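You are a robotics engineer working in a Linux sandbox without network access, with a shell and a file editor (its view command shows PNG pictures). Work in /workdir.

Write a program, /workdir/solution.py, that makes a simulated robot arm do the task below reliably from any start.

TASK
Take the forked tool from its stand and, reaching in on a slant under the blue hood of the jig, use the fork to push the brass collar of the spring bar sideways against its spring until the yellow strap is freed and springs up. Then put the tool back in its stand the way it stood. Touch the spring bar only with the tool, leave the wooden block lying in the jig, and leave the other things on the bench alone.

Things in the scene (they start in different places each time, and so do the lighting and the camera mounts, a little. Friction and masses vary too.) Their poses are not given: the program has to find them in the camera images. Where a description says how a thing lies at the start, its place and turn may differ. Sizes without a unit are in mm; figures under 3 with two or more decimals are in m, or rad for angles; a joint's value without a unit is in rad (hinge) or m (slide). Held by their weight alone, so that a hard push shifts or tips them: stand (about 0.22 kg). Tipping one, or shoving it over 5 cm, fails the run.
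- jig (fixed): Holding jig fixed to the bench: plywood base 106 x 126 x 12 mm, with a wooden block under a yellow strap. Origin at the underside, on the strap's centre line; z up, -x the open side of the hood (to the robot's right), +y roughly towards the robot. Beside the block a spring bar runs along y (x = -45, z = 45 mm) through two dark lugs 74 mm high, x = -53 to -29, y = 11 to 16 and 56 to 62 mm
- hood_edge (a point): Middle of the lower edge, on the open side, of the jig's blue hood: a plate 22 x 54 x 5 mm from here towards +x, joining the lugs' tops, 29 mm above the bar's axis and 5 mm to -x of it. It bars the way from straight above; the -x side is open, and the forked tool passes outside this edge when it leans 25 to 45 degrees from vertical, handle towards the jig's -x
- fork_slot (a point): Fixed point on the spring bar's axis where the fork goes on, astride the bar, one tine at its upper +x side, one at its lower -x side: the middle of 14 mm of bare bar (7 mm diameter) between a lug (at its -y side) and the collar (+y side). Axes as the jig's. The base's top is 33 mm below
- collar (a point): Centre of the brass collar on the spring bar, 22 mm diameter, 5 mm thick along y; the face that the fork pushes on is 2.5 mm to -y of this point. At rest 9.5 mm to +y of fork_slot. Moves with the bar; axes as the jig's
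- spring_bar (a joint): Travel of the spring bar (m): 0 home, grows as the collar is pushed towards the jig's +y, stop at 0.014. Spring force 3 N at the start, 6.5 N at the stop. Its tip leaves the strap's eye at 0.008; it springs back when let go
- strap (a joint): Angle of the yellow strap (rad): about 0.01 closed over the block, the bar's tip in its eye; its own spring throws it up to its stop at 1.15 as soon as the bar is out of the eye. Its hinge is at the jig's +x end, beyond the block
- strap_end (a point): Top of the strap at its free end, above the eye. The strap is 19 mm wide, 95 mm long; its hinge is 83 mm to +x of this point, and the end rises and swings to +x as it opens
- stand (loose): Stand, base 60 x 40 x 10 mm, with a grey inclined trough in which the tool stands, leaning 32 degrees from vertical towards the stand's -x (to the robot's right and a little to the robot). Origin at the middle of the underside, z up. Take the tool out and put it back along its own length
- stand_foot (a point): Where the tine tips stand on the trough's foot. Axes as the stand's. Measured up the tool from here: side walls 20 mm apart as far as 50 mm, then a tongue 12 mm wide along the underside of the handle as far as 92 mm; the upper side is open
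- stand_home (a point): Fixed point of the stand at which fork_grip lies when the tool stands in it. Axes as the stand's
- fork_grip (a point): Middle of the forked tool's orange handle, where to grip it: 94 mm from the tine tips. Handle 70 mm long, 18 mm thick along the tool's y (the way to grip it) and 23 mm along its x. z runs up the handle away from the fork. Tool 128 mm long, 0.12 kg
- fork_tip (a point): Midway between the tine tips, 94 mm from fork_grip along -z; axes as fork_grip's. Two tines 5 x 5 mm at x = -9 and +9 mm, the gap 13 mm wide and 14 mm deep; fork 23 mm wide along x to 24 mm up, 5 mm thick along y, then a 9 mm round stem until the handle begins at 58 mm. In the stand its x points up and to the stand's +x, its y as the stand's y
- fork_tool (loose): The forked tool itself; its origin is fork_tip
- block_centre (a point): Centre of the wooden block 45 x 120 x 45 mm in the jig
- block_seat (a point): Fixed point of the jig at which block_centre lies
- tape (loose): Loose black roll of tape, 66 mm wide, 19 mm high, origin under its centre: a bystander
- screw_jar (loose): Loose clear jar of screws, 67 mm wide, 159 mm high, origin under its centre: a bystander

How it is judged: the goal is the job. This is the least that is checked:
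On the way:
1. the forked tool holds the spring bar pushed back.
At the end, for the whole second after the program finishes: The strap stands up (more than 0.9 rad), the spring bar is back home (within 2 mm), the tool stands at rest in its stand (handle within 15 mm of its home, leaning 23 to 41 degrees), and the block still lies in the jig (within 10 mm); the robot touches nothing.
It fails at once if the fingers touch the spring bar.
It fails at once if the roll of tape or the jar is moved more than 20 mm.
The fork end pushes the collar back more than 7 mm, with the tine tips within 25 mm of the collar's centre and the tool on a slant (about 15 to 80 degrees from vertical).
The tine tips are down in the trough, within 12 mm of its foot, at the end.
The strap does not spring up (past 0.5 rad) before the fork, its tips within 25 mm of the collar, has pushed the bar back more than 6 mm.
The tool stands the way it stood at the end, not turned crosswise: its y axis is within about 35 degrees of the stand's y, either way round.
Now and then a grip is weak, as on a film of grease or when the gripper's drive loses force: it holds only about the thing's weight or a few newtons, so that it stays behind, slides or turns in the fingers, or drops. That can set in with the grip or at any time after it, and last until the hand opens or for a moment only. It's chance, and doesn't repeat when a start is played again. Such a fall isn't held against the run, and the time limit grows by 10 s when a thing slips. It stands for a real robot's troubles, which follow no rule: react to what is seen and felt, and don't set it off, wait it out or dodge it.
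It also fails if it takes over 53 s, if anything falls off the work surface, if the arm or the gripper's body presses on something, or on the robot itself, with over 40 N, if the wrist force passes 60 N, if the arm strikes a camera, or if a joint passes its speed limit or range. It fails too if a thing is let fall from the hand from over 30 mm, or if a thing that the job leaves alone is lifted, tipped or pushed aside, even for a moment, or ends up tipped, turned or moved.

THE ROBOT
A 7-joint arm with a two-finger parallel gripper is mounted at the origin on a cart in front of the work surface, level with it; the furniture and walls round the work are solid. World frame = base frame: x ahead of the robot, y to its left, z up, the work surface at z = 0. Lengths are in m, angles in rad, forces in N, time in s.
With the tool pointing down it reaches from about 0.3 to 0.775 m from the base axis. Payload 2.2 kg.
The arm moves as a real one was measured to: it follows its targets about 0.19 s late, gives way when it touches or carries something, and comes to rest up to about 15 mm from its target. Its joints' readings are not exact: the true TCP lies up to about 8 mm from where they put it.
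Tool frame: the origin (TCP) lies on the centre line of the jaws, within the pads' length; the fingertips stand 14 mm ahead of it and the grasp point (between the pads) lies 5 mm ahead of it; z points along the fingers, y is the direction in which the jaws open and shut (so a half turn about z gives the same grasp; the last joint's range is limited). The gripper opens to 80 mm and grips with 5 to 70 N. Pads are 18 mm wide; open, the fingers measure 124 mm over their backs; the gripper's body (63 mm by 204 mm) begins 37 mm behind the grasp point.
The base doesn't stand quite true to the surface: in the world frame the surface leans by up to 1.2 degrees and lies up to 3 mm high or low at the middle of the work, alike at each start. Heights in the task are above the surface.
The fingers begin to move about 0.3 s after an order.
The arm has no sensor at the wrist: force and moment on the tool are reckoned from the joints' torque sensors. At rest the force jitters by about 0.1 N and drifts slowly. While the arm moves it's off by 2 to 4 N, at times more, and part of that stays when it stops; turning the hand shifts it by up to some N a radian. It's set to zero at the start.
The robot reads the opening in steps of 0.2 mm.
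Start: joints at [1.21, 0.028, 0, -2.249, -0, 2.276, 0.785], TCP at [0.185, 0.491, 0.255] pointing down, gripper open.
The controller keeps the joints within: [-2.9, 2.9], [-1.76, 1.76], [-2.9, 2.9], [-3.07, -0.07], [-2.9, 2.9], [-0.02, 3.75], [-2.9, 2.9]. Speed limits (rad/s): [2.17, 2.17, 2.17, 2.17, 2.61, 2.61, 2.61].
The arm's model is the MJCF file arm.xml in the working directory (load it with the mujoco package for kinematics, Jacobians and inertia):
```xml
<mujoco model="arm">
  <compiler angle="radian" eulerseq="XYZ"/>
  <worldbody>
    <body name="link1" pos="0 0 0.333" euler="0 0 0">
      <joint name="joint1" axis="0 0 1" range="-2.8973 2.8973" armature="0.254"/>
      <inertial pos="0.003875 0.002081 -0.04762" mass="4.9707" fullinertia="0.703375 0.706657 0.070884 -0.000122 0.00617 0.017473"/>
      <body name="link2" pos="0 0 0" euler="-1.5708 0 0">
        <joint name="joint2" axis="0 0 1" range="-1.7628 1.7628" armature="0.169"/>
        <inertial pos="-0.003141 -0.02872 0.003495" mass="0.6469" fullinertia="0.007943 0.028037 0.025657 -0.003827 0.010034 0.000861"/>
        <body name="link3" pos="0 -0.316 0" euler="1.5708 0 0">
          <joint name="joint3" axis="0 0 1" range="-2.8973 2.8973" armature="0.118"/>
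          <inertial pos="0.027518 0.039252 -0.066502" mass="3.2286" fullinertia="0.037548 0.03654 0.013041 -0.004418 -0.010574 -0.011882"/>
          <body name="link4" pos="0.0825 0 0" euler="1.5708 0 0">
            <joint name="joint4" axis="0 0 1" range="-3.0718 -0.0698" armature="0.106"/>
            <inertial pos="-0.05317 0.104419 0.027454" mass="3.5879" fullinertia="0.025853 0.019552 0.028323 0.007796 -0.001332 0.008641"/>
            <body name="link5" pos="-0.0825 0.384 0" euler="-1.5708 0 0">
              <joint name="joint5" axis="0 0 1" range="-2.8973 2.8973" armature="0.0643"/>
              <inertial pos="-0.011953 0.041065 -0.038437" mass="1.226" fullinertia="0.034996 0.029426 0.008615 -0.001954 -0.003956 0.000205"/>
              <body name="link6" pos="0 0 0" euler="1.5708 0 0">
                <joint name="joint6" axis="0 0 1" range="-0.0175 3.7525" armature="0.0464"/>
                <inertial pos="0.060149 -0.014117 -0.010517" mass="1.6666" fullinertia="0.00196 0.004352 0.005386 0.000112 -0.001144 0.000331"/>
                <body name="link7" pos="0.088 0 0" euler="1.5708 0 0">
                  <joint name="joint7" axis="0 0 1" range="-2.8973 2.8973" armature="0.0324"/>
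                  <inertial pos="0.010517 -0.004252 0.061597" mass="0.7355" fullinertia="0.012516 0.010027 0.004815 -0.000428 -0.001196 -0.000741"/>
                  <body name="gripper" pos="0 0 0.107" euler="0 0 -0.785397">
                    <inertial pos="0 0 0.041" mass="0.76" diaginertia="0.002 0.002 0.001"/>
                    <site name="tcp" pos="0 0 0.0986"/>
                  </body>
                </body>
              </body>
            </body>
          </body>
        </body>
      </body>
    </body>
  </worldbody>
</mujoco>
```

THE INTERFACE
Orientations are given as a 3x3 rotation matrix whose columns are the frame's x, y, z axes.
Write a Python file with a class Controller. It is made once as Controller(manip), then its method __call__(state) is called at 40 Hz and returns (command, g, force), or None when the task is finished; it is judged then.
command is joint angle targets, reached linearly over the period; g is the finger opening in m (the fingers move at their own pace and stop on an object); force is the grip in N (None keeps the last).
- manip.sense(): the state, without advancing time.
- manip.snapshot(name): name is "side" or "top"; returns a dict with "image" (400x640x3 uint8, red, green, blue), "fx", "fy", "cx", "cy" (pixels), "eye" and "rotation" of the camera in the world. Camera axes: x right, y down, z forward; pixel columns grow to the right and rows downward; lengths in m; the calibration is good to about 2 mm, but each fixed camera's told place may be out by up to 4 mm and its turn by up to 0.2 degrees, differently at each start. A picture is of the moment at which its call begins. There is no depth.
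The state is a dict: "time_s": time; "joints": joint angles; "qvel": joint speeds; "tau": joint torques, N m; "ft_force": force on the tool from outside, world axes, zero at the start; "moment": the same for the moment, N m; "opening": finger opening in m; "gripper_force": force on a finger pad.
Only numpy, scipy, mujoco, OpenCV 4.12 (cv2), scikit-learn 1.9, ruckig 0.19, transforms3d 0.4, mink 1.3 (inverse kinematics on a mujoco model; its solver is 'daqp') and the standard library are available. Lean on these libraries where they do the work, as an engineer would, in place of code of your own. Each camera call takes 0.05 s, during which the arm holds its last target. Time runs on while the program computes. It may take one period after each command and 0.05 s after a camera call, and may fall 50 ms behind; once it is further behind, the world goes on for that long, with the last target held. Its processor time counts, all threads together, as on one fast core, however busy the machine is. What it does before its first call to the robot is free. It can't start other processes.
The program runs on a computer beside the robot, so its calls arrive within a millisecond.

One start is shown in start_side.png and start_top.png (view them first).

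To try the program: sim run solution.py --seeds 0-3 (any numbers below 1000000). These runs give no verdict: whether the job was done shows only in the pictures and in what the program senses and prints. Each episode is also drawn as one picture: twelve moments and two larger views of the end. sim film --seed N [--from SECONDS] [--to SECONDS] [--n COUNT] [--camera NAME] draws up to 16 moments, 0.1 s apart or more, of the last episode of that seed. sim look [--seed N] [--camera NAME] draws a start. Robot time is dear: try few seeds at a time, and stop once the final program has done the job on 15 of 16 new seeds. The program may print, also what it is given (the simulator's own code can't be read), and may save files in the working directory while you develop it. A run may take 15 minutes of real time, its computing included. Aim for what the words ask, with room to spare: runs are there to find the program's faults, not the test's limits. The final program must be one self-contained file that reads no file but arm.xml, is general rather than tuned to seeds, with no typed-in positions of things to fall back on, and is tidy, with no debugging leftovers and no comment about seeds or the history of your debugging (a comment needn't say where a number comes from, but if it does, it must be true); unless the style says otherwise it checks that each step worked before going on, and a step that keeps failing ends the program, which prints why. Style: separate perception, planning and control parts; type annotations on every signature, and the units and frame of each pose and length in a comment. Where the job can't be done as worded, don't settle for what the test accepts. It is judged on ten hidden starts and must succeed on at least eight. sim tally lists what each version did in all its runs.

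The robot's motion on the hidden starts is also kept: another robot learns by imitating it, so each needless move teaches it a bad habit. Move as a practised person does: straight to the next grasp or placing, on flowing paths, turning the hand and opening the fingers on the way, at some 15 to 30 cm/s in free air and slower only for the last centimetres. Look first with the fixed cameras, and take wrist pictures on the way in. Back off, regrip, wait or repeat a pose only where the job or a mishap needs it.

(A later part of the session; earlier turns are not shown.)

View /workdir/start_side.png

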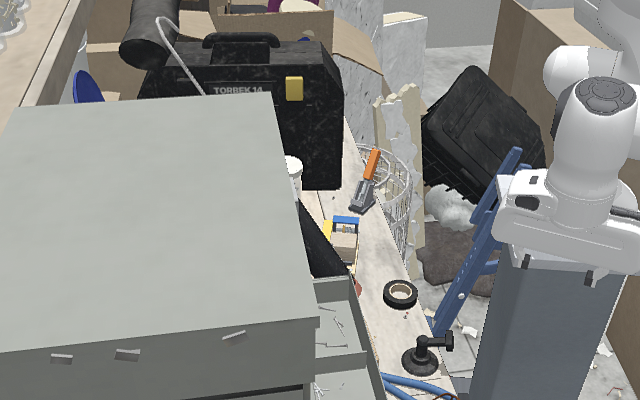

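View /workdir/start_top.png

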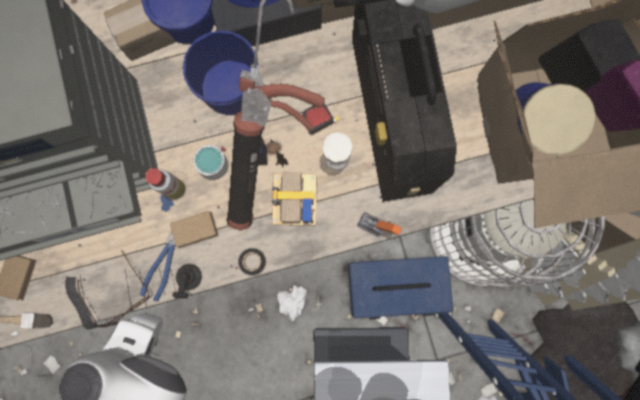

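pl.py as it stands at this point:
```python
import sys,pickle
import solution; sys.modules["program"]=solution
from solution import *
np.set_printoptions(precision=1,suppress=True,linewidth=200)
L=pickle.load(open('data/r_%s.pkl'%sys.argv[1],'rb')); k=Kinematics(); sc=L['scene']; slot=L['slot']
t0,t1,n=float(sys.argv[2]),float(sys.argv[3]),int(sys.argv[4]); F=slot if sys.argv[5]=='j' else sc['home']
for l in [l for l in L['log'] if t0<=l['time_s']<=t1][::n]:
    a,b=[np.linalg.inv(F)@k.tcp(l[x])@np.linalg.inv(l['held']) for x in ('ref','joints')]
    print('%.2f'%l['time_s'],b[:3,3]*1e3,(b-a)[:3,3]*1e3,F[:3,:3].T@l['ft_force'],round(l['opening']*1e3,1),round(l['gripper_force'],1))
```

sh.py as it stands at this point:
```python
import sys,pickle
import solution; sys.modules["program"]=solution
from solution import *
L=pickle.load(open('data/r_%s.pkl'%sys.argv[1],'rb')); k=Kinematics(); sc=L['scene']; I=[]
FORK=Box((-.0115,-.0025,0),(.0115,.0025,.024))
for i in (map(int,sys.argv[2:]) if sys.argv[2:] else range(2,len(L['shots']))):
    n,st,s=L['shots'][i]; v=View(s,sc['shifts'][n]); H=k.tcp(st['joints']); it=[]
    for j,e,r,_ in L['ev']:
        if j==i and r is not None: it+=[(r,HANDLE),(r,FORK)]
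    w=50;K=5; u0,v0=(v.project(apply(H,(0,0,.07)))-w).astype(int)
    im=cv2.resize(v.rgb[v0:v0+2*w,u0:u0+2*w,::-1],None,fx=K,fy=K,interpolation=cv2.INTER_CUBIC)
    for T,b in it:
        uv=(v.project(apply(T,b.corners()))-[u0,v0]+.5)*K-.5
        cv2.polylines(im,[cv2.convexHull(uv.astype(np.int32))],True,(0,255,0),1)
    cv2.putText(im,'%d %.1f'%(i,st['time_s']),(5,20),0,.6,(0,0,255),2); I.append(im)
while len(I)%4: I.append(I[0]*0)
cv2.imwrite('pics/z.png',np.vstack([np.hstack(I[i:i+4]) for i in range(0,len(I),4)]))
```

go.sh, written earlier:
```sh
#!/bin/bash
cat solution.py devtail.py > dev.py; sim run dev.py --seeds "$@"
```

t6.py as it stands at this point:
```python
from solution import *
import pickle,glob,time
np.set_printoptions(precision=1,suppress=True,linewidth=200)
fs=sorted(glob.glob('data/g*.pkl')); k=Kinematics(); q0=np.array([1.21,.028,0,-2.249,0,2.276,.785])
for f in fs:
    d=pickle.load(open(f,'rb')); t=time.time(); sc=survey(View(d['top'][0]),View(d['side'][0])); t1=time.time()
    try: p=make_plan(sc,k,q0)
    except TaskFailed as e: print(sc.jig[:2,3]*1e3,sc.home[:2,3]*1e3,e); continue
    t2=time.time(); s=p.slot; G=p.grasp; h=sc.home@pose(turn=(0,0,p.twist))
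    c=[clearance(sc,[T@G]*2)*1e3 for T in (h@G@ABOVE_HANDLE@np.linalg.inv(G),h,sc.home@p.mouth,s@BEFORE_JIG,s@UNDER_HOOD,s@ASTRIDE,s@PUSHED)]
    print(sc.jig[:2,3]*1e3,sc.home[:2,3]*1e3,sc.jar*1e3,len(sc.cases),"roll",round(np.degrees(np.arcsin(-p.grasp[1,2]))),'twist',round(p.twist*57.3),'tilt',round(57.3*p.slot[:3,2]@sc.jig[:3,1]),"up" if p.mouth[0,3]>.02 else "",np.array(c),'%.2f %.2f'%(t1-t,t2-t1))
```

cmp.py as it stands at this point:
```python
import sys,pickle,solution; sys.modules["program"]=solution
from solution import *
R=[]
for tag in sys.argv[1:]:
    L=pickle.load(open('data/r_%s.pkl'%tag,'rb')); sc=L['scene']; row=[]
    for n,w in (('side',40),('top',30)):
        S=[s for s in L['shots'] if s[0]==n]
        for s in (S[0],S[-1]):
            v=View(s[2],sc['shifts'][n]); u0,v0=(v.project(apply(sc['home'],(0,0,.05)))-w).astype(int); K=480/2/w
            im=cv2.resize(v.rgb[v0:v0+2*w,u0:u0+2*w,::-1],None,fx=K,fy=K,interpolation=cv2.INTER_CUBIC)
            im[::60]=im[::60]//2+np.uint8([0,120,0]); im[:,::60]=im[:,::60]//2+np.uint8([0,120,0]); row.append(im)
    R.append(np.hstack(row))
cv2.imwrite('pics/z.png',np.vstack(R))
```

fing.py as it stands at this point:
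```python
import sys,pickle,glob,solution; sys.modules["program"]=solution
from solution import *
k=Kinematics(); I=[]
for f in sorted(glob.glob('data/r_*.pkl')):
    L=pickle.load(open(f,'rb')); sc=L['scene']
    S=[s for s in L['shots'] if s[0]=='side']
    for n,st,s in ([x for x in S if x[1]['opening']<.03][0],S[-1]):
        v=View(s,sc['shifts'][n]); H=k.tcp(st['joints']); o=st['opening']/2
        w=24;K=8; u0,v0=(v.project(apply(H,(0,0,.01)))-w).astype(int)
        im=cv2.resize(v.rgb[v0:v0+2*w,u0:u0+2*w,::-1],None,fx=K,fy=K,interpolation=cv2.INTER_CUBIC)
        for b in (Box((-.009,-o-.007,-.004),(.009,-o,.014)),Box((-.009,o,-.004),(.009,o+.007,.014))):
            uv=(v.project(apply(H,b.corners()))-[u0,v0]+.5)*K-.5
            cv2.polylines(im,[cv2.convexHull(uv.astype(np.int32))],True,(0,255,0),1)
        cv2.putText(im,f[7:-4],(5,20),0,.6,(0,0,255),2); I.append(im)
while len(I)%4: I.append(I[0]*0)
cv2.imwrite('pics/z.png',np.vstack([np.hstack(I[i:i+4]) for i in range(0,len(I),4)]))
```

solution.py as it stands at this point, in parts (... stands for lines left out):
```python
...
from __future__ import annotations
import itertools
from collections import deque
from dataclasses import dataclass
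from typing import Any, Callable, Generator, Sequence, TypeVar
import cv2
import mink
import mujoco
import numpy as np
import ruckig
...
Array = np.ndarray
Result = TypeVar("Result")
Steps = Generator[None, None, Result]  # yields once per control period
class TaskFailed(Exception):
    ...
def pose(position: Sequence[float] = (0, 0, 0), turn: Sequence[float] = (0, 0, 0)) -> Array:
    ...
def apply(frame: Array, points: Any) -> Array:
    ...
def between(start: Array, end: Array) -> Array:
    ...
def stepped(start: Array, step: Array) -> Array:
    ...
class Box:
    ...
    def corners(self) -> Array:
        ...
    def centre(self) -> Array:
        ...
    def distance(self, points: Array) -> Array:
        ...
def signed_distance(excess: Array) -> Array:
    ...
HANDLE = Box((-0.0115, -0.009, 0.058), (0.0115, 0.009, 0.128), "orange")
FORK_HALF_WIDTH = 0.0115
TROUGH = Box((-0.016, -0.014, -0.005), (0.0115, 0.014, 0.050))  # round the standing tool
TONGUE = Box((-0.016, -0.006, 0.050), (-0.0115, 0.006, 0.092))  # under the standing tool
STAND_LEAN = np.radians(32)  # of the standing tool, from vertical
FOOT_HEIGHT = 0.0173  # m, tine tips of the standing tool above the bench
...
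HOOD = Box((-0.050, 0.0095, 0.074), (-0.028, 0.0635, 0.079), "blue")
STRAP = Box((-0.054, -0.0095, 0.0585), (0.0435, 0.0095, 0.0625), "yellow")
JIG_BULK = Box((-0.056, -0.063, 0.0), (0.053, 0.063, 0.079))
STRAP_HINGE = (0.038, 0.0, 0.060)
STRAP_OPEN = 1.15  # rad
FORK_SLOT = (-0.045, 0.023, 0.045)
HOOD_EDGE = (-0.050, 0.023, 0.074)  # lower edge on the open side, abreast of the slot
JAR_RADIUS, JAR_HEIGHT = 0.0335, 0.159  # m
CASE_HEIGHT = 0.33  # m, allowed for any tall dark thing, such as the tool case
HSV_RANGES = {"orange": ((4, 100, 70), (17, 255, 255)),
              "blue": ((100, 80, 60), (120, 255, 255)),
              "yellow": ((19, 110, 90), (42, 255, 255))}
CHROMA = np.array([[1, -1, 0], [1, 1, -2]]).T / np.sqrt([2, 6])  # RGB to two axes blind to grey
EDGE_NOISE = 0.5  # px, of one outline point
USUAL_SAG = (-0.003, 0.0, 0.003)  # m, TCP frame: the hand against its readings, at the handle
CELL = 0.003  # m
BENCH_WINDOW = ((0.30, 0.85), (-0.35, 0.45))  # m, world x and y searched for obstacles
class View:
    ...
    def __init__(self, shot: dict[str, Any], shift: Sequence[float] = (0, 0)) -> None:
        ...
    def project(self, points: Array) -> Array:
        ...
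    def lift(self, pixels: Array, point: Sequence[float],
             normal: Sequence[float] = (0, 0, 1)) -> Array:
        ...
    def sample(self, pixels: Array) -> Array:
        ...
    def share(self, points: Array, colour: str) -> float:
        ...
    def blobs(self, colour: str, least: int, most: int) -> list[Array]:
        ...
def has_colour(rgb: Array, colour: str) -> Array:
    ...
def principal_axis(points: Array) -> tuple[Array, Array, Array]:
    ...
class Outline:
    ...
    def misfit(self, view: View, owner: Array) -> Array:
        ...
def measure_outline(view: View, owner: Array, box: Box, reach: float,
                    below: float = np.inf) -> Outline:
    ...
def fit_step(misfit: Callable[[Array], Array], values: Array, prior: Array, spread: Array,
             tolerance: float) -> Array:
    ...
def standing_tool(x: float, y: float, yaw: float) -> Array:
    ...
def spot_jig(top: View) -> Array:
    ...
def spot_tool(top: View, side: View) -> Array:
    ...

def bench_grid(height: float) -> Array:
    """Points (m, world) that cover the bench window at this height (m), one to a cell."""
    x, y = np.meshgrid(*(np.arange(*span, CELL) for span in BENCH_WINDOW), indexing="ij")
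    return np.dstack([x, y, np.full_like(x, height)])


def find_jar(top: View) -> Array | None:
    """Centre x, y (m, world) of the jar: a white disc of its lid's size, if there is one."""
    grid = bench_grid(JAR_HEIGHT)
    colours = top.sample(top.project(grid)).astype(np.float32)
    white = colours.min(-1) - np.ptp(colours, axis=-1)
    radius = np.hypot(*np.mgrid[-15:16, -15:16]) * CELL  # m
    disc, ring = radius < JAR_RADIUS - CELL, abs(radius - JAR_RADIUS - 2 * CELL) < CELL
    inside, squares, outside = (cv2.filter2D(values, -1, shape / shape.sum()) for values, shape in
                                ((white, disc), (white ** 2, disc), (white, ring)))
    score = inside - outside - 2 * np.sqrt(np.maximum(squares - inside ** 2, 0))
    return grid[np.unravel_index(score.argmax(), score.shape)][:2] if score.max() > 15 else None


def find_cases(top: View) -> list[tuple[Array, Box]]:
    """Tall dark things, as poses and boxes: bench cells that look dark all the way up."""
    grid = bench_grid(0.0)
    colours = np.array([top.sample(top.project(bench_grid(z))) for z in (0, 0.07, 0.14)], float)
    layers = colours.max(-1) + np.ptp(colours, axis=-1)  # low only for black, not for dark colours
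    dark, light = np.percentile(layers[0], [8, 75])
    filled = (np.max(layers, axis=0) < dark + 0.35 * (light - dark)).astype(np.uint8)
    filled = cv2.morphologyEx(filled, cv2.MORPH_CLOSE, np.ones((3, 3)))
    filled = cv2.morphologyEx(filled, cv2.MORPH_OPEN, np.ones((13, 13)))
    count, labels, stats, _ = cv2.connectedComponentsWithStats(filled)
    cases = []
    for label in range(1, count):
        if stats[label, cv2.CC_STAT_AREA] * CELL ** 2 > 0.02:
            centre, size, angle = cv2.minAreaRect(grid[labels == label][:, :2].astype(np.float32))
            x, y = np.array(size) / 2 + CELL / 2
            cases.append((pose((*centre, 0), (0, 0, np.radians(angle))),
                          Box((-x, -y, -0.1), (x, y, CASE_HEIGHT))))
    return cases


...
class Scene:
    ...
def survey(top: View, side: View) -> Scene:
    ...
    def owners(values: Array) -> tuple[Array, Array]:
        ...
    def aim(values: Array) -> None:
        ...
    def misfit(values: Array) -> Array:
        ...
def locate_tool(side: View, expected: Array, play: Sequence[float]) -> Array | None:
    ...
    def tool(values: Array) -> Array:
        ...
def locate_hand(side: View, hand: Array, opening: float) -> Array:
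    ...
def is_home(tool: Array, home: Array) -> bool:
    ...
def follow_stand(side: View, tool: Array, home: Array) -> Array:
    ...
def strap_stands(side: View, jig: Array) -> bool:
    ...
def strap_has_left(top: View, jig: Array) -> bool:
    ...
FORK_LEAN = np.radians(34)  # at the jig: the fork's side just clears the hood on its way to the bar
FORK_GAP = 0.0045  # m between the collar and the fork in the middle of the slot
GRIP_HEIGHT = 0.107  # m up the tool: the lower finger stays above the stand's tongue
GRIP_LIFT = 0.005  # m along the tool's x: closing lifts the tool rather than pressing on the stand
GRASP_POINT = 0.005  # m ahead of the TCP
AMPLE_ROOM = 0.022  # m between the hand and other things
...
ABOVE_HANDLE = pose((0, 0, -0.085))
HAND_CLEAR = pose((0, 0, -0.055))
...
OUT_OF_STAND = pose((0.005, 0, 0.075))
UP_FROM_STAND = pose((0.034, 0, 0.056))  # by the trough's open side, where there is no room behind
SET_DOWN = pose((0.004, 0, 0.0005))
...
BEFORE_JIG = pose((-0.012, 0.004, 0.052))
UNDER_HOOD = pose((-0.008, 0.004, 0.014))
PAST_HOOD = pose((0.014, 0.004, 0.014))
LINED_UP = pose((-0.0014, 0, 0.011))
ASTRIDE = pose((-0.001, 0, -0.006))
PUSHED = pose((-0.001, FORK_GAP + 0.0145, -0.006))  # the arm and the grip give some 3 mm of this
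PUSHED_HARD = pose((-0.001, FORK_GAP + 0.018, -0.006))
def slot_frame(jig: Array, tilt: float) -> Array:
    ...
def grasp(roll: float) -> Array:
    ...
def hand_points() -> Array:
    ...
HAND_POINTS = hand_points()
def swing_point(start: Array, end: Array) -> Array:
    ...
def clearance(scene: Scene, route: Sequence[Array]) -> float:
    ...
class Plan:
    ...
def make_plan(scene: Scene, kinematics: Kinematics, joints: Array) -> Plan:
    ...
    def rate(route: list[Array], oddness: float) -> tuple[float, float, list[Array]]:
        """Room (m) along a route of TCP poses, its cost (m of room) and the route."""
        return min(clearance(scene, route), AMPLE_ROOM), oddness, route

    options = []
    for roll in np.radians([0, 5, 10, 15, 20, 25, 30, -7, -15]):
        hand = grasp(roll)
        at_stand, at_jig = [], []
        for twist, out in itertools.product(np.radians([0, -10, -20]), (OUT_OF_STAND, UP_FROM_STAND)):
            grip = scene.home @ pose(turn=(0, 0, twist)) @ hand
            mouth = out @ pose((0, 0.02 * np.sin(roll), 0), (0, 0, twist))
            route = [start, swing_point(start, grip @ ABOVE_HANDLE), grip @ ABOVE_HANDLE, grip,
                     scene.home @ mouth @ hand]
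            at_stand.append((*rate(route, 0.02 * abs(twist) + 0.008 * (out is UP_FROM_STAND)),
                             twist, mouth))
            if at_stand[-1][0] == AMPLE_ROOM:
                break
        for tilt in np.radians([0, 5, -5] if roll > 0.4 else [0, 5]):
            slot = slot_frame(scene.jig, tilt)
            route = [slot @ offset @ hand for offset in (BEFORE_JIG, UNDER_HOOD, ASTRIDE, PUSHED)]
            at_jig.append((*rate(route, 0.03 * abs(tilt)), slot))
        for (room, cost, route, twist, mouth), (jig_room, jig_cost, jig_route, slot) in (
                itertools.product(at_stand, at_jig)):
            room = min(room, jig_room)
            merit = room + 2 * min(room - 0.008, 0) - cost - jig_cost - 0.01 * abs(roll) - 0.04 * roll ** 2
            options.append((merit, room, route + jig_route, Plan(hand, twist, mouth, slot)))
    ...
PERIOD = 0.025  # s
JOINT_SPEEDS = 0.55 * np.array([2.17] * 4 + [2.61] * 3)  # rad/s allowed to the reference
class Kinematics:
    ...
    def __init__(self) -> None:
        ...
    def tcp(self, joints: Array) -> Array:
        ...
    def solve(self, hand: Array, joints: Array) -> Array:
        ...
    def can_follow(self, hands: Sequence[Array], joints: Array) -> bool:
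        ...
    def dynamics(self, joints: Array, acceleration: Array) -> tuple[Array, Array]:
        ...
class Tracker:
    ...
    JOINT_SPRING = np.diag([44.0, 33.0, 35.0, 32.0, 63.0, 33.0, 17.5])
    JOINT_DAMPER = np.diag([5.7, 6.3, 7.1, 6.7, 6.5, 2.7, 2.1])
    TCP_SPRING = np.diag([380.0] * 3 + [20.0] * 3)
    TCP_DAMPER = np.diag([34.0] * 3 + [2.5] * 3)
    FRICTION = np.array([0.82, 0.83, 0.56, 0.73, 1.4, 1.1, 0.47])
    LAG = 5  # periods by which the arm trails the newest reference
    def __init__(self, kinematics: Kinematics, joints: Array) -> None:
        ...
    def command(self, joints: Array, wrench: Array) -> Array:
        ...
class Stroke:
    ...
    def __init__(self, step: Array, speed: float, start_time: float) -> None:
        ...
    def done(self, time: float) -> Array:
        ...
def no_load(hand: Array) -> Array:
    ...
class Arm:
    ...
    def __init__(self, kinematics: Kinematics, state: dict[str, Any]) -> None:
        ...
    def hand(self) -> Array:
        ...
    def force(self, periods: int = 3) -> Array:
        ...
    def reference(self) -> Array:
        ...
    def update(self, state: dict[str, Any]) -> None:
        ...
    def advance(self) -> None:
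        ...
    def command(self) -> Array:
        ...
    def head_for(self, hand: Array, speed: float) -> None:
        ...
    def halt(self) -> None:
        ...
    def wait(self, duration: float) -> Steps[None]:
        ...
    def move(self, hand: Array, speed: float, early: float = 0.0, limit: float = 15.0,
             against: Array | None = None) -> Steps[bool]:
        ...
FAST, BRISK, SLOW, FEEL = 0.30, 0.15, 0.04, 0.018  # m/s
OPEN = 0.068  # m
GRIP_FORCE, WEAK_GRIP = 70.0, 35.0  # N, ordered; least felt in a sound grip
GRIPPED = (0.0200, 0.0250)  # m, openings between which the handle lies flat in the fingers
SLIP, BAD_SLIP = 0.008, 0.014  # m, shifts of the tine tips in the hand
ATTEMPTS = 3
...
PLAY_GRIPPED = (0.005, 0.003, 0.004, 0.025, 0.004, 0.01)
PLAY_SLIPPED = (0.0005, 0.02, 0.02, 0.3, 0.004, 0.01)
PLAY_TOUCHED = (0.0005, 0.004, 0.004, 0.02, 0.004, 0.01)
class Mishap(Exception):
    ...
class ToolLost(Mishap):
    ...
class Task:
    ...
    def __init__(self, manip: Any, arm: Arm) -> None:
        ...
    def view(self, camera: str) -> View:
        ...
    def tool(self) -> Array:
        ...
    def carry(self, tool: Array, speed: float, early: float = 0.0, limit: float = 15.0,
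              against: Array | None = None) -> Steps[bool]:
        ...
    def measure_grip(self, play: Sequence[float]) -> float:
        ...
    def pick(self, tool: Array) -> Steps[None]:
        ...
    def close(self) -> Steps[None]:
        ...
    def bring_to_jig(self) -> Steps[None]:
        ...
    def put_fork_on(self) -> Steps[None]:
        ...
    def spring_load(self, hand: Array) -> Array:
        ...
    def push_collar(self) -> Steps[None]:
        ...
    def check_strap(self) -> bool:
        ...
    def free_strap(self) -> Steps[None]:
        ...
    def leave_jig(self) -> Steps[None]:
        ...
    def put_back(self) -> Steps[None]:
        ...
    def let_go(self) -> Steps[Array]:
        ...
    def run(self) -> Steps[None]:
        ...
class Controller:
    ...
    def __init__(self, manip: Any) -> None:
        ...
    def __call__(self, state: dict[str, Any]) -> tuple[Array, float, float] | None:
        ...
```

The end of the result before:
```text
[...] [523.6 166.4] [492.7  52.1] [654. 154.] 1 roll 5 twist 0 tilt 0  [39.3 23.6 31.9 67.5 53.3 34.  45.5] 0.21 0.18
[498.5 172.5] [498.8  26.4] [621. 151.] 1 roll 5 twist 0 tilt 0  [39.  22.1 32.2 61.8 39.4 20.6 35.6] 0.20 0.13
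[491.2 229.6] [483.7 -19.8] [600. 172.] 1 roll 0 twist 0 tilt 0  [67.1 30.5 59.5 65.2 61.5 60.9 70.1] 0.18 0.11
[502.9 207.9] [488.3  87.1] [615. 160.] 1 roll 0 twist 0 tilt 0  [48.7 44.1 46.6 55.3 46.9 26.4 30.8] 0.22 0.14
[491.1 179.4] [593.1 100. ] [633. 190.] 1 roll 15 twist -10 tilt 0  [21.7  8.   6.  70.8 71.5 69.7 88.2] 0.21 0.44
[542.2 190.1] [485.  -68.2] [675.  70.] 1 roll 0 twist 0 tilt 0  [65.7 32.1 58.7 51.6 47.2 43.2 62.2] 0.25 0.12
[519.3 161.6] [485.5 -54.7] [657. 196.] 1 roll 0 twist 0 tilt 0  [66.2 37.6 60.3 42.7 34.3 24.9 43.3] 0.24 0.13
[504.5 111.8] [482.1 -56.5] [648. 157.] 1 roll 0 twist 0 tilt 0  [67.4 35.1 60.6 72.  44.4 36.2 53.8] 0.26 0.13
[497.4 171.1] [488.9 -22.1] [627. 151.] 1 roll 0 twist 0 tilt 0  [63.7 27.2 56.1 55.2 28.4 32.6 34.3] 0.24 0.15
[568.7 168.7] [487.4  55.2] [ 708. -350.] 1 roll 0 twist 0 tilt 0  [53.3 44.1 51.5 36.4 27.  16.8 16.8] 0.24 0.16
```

```bash
cd /workdir; python - <<'E'
s=open('solution.py').read()
a="            route = [slot @ offset @ hand for offset in (BEFORE_JIG, UNDER_HOOD, ASTRIDE, PUSHED)]\n"
b="""            route = [scene.home @ OUT_OF_STAND @ hand] + [
                slot @ offset @ hand for offset in (BEFORE_JIG, UNDER_HOOD, ASTRIDE, PUSHED)]
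"""
assert a in s; s=s.replace(a,b).replace("route + jig_route,","route + jig_route[1:],"); open('solution.py','w').write(s)
import pickle,glob
from solution import *
src=s[s.index('def find_jar'):s.index('def find_cases')].replace("return grid[","print(int(score.max()),int(inside.flat[score.argmax()]),end=' | '); return grid[");exec(src)
fs=sorted(glob.glob('data/g*.pkl'))
for f in fs: find_jar(View(pickle.load(open(f,'rb'))['top'][0]))
cv2.imwrite('pics/z.png',cv2.resize(pickle.load(open(fs[39],'rb'))['top'][0]['image'][...,::-1],None,fx=2,fy=2))
E
python t6.py | awk '/no grasp|twist -/'; ./go.sh 10-13 | grep -v drawn
```

View /workdir/pics/z.png

```text
66 187 | 52 164 | 89 214 | 79 189 | 103 219 | 88 225 | 91 198 | 87 204 | 122 223 | 117 222 | 70 183 | 99 211 | 69 183 | 70 197 | 89 198 | 112 221 | 61 162 | 120 226 | 67 173 | 72 192 | 55 161 | 78 202 | 103 226 | 57 148 | 87 208 | 86 196 | 82 192 | 77 196 | 96 222 | 85 192 | 84 221 | 57 173 | 89 223 | 76 204 | 79 189 | 89 199 | 93 203 | 89 205 | 93 209 | 36 119 | [483.7 216.5] [583.4 115.1] [651. 196.] 1 roll 25 twist -20 tilt 0 up [ 23.6   5.9  13.3 133.8 104.6  89.6  91.9] 0.23 0.36
[492.5 189. ] [596.   98.7] [633. 181.] 1 roll 20 twist -20 tilt 0 up [ 17.9   5.   12.2 101.1 101.3  92.8  92.6] 0.24 0.48
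[494.2 191.3] [580.7 121. ] [639. 187.] 1 roll 25 twist -20 tilt -5  [ 33.1  15.5   7.6 134.4 105.4  92.7  93.8] 0.25 0.51
[491.1 179.4] [593.1 100. ] [633. 190.] 1 roll 15 twist -10 tilt 0  [21.7  8.   6.  70.8 71.5 69.7 88.2] 0.20 0.51
seed 10: ran (16.29 s, 0.19 s of it while the program computed)
  peaks (forces smoothed over 0.04 s; joint_speed as a share of its limit): {'wrist_N': 5.59, 'joint_speed': 0.36}
  printed:
    0.00 546_215 home [537.4 105.3  17. ]
    0.00 roll 5 twist 0 tilt 0
    2.92 hand [-5.5  0.   4.8]
    5.59 wide 3 [-0.  -4.7 -2.5 -1.2  0.   0.1]
    5.59 look 3 [ 1.1 -3.8 -2.5 -0.7 -0.   0.1]
    7.24 contact [ 1.1 -0.4 -2.3]
    7.24 look 4 [-0.   0.2 -0.2 -0.   0.   0.1]
    10.39 look 6 [-0.  -0.8  0.  -0.4 -0.   0.1]
    12.14 wide 7 [-0.   4.4  0.9  2.4  0.   0.1]
    12.14 look 7 [-0.1  2.5  0.8  1.   0.   0.1]
    14.84 end held [ 1.   3.3 -7.2 -0.1  0.   0.5]
    strap True True
seed 11: ran (16.71 s, 0.16 s of it while the program computed)
  peaks (forces smoothed over 0.04 s; joint_speed as a share of its limit): {'wrist_N': 5.67, 'joint_speed': 0.38}
  printed:
    0.00 521_163 home [511.1  30.6  17.9]
    0.00 roll 10 twist 0 tilt 0
    3.03 hand [-3. -0.  3.]
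    5.78 look 3 [ 0.3 -0.9 -0.1  0.4  0.   0.2]
    7.58 contact [-2.7 -2.5 -2.8]
    7.58 look 4 [-0.   0.4 -0.3  0.8  0.   0.2]
    10.73 look 6 [-0.   0.6  0.1  0.2  0.   0.1]
    12.56 look 7 [-0.  -0.2 -0.7 -0.   0.   0.1]
    15.26 end held [-1.6  2.3 -4.3  1.4  0.1  0.6]
    strap True True
seed 12: ran (15.67 s, 0.19 s of it while the program computed)
  peaks (forces smoothed over 0.04 s; joint_speed as a share of its limit): {'wrist_N': 8.72, 'joint_speed': 0.63}
  printed:
    0.00 483_216 home [583.3 115.1  17.8]
    0.00 roll 25 twist -20 tilt 0
    3.02 hand [-10.8  -0.    1.7]
    6.14 wide 3 [-0.  -5.7  2.1  4.5  0.   0.1]
    6.14 look 3 [ 7.4 -6.8  2.2  2.   0.   0.1]
    7.52 contact [-0.9 -0.3 -0.4]
    7.52 look 4 [-0.   0.9  1.3  0.7  0.   0.1]
    Mishap: the strap stayed down.
    11.47 look 9 [-0.   0.8  0.6  0.7  0.   0.1]
    13.69 wide 10 [-0.  16.  -2.9  3.7  0.   0. ]
    14.27 contact [-2.1  0.6  5.8]
    Stopped: the tool did not go down into its stand.
    14.27 end held [11.4 20.1 -3.9  7.1  0.1  0.3]
    strap False False
seed 13: ran (16.44 s, 0.12 s of it while the program computed)
  peaks (forces smoothed over 0.04 s; joint_speed as a share of its limit): {'wrist_N': 5.81, 'joint_speed': 0.36}
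  printed:
    0.00 492_200 home [486.5  89.2  17.4]
    0.00 roll 0 twist 0 tilt 0
    2.87 hand [-4.3  0.   2.9]
    5.59 look 3 [-0.8 -0.9 -1.3 -0.6 -0.   0.2]
    7.32 contact [ 2.2 -2.  -1.8]
    7.32 look 4 [-0.   0.8  0.1  0.8  0.   0.1]
    10.47 look 6 [ 0.  -1.   0.2 -0.7 -0.   0.1]
    12.29 look 7 [-0.  -0.5 -0.6  0.3  0.   0.1]
    14.99 end held [-2.   2.7 -4.5 -0.2  0.   0.5]
    strap True True
4 run
```

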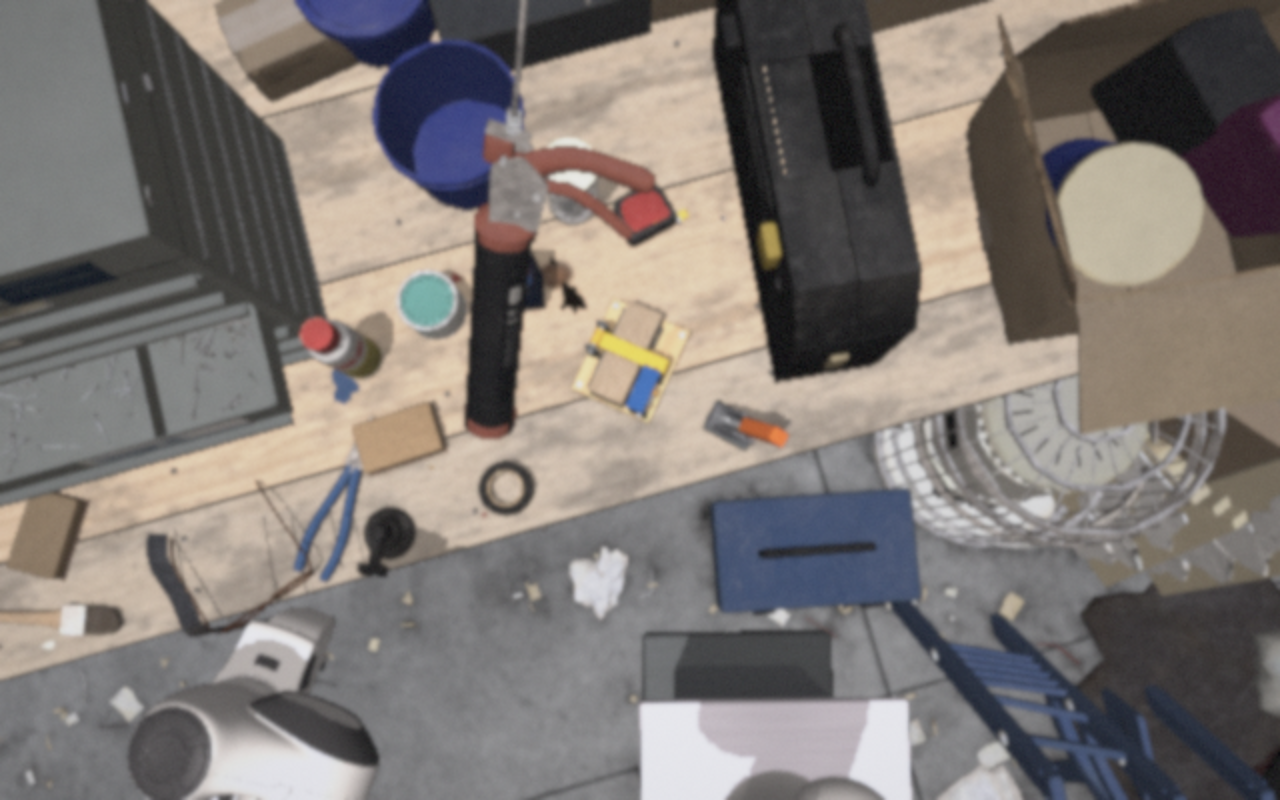

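```bash
cd /workdir; sed -i 's/score.max() > 15 else/score.max() > 40 else/' solution.py; python pl.py 483_216 2.8 5.5 5 h;python pl.py 483_216 6.1 11 5 j; python sh.py 483_216; cp pics/z.png pics/z2.png; sed -i "s/for n,st,s in (\[x.*/for n,st,s in (S[1],S[2]):/; s/glob.glob('data\/r_\*.pkl'))/sys.argv[1:])/" fing.py; python fing.py data/r_483_216.pkl data/r_521_163.pkl data/r_546_215.pkl data/r_492_200.pkl
```

View /workdir/pics/z2.png

View /workdir/pics/z.png

```text
2.82 [14.7 37.5 70.4] [-1.   0.4 -0.2] [1.4 0.3 0.1] 68.0 0.0
2.94 [12.5 28.3 61.4] [ 0.6  0.8 -0.4] [1.8 0.7 1.3] 68.0 0.0
3.12 [11.6 18.1 39.7] [0.8 0.9 0.4] [1.4 0.9 1.6] 68.0 0.0
3.24 [ 9.6 10.9 24.6] [-0.3  1.5  1.9] [0.9 1.7 1.6] 68.0 0.0
3.37 [11.2 10.4  6. ] [-0.3  1.   0.9] [ 0.6  1.8 -0.2] 68.0 0.0
3.49 [ 8.6  2.9 -0.2] [-1.4  0.2 -0.6] [ 2.1  1.9 -0.3] 68.0 0.0
3.62 [ 7.8 -0.1 -0.9] [-1.5 -0.3 -0.8] [ 2.6  1.7 -0.4] 68.0 0.0
3.74 [ 7.8 -0.3 -0.7] [-1.4 -0.3 -0.7] [ 2.1  1.2 -0.6] 63.9 0.0
3.87 [ 7.9 -0.3 -0.7] [-1.3 -0.3 -0.7] [ 2.2  1.4 -1.1] 52.2 0.0
3.99 [ 7.8 -0.3 -0.7] [-1.4 -0.3 -0.7] [ 1.2  1.7 -0.7] 39.9 0.3
4.12 [ 7.8 -0.3 -0.7] [-1.4 -0.3 -0.7] [ 1.2  1.8 -0.5] 27.3 0.2
4.24 [ 7.9 -0.4 -0.6] [-1.3 -0.4 -0.6] [ 1.1  1.5 -1.7] 23.0 66.4
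4.37 [ 7.9 -0.4 -0.6] [-1.3 -0.4 -0.6] [ 1.1  1.6 -2.2] 23.0 66.4
4.49 [ 8.9 -0.8  0.7] [-0.9 -1.  -0.7] [ 0.6  1.8 -3.5] 23.0 66.5
4.62 [11.9  0.3  6.7] [-0.8 -0.9 -1.2] [-0.6  1.1 -3.6] 23.0 66.4
4.74 [18.3  1.9 19.4] [ 0.1 -1.2 -1.1] [ 0.9 -0.2 -2.8] 23.0 66.4
4.87 [25.6  3.3 35.1] [ 0.8 -2.  -0.3] [-0.1  0.3 -1.6] 23.0 66.4
4.99 [30.4  6.  47.8] [ 0.  -1.2 -0.2] [ 0.9  0.3 -2.1] 23.0 66.4
5.12 [32.8  8.8 54. ] [-0.5  0.3 -0.6] [ 0.5 -0.4 -1.8] 23.0 66.4
5.24 [33.  14.5 56. ] [-0.3  0.9 -0.4] [ 1.9 -1.5 -1.8] 23.0 66.4
5.37 [30.3 28.9 57.6] [-0.9  0.3 -0.1] [ 0.7 -1.4 -0.8] 23.0 66.4
5.49 [26.4 46.4 59. ] [-2.3 -0.1 -0.1] [ 0.8 -0.8 -2.1] 23.0 66.4
6.12 [-11.8  -2.3  50.9] [-0.8  0.2 -0.5] [ 0.8 -0.2 -0.7] 23.0 66.4
6.29 [-4.3 -2.1 53.8] [ 0.3  0.7 -0.3] [-0.3 -0.2 -1.3] 23.0 66.4
6.42 [-3.8 -2.  52.4] [0.9 0.5 0.2] [ 0.3 -1.7 -0.6] 23.0 66.4
6.54 [-4.2 -0.9 46.2] [1.1 0.5 0.8] [ 0.4 -0.1  0.9] 23.0 66.4
6.67 [-5.6  1.  35.6] [0.7 0.5 1. ] [ 0.6 -0.2  0.5] 23.0 66.4
6.79 [-6.6  3.2 24.1] [0.6 0.8 0.6] [ 1.1  0.4 -0.1] 23.0 66.4
6.92 [-7.6  4.4 16.4] [0.2 0.8 0. ] [ 1.9  0.2 -0.1] 23.0 66.4
7.04 [-8.   4.5 13.9] [-0.1  0.5 -0.2] [ 2.4 -0.6 -0.6] 23.0 66.4
7.17 [-7.9  4.3 13.8] [ 0.1  0.3 -0.2] [ 1.7 -0.1 -0.3] 23.0 66.4
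7.29 [-7.5  4.  13.9] [ 0.4 -0.  -0.1] [ 1.1  0.7 -0.4] 23.0 66.4
7.42 [-5.6  3.5 14. ] [ 0.7 -0.5  0. ] [ 0.1  0.3 -0.2] 23.0 66.4
7.59 [ 1.7  4.8 14.8] [ 0.6 -0.1 -0.5] [-0.1  0.5 -0.6] 23.0 66.4
7.72 [ 2.3  4.8 14.6] [ 0.9  0.2 -0.5] [-0.6  0.8  0. ] 23.0 66.4
7.84 [ 1.1  3.4 13.2] [ 0.9  0.6 -0.2] [ 0.4  0.6 -0.5] 23.0 66.4
7.97 [-1.1  1.6 11.7] [0.  1.1 0.2] [ 1.2  1.1 -0.5] 23.0 66.4
8.09 [-1.3  0.7 11. ] [0.1 0.7 0.2] [1.3 1.8 0.2] 23.0 66.4
8.22 [-0.8 -0.4  8.8] [ 0.5 -0.4  0.1] [ 0.9  1.3 -0.7] 23.0 66.4
8.34 [-1.5 -0.8  4.5] [-0.3 -0.8  0.5] [-0.1  1.8  0.4] 23.0 66.4
8.47 [-1.8 -0.3 -0.4] [-0.7 -0.3  0.6] [ 0.2 -0.  -0.4] 23.1 66.6
8.59 [-2.2  0.2 -4.5] [-1.2  0.2  0.5] [ 0.7  0.7 -0.8] 23.0 66.6
8.72 [-2.4  0.2 -5.8] [-1.4  0.2  0.2] [0.8 1.1 0.2] 23.0 66.5
8.84 [-2.3  0.2 -5.8] [-1.3  0.1  0.2] [0.5 1.4 0.7] 23.1 66.6
8.97 [-2.4  1.6 -6.4] [-1.4 -0.5 -0.4] [1.1 0.4 0.3] 23.0 66.6
9.09 [-2.8  6.7 -7.6] [-1.8  0.9 -1.7] [ 1.4 -1.6  0.4] 23.0 66.5
9.22 [-2.8 12.4 -7.8] [-1.8  2.9 -2.1] [-0.7 -4.2 -1. ] 23.0 66.9
9.34 [-2.8 13.1 -5.9] [-1.7 -0.2 -0.6] [-0.1 -4.3 -1.7] 23.0 66.8
9.47 [-2.8 17.  -5.3] [-1.6 -0.  -0.3] [-1.5 -4.8 -0.5] 23.0 67.0
9.59 [-2.7 20.2 -5.4] [-1.6  1.3 -0.6] [-1.1 -4.9 -1.4] 23.0 67.1
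9.72 [-2.7 20.4 -5.4] [-1.5  1.3 -0.6] [-1.  -5.2 -1.5] 23.0 67.1
9.84 [-2.7 20.4 -5.3] [-1.5  1.3 -0.6] [-1.1 -5.1 -1.4] 23.0 67.1
10.07 [-2.7 20.4 -5.3] [-1.5  1.  -0.6] [-1.2 -5.  -1.6] 23.0 67.1
10.19 [-2.7 21.1 -5.2] [-1.5 -0.1 -0.6] [-1.  -6.  -2.1] 23.0 67.1
10.32 [-3.  22.8 -5. ] [-1.8  0.3 -0.5] [-1.  -6.  -3.1] 23.0 67.5
10.44 [-2.7 22.7 -4.9] [-1.5  0.2 -0.4] [-1.9 -5.6 -2.5] 23.0 67.6
10.57 [-2.7 22.7 -4.9] [-1.4  0.2 -0.4] [-1.9 -5.6 -2.5] 23.0 67.7
10.79 [-2.7 22.7 -4.9] [-1.4  0.5 -0.4] [-2.2 -5.5 -2.4] 23.0 67.7
10.92 [-2.1 21.4 -4.7] [-0.9  1.9  0.1] [-4.5 -3.3 -2. ] 23.0 68.0
```

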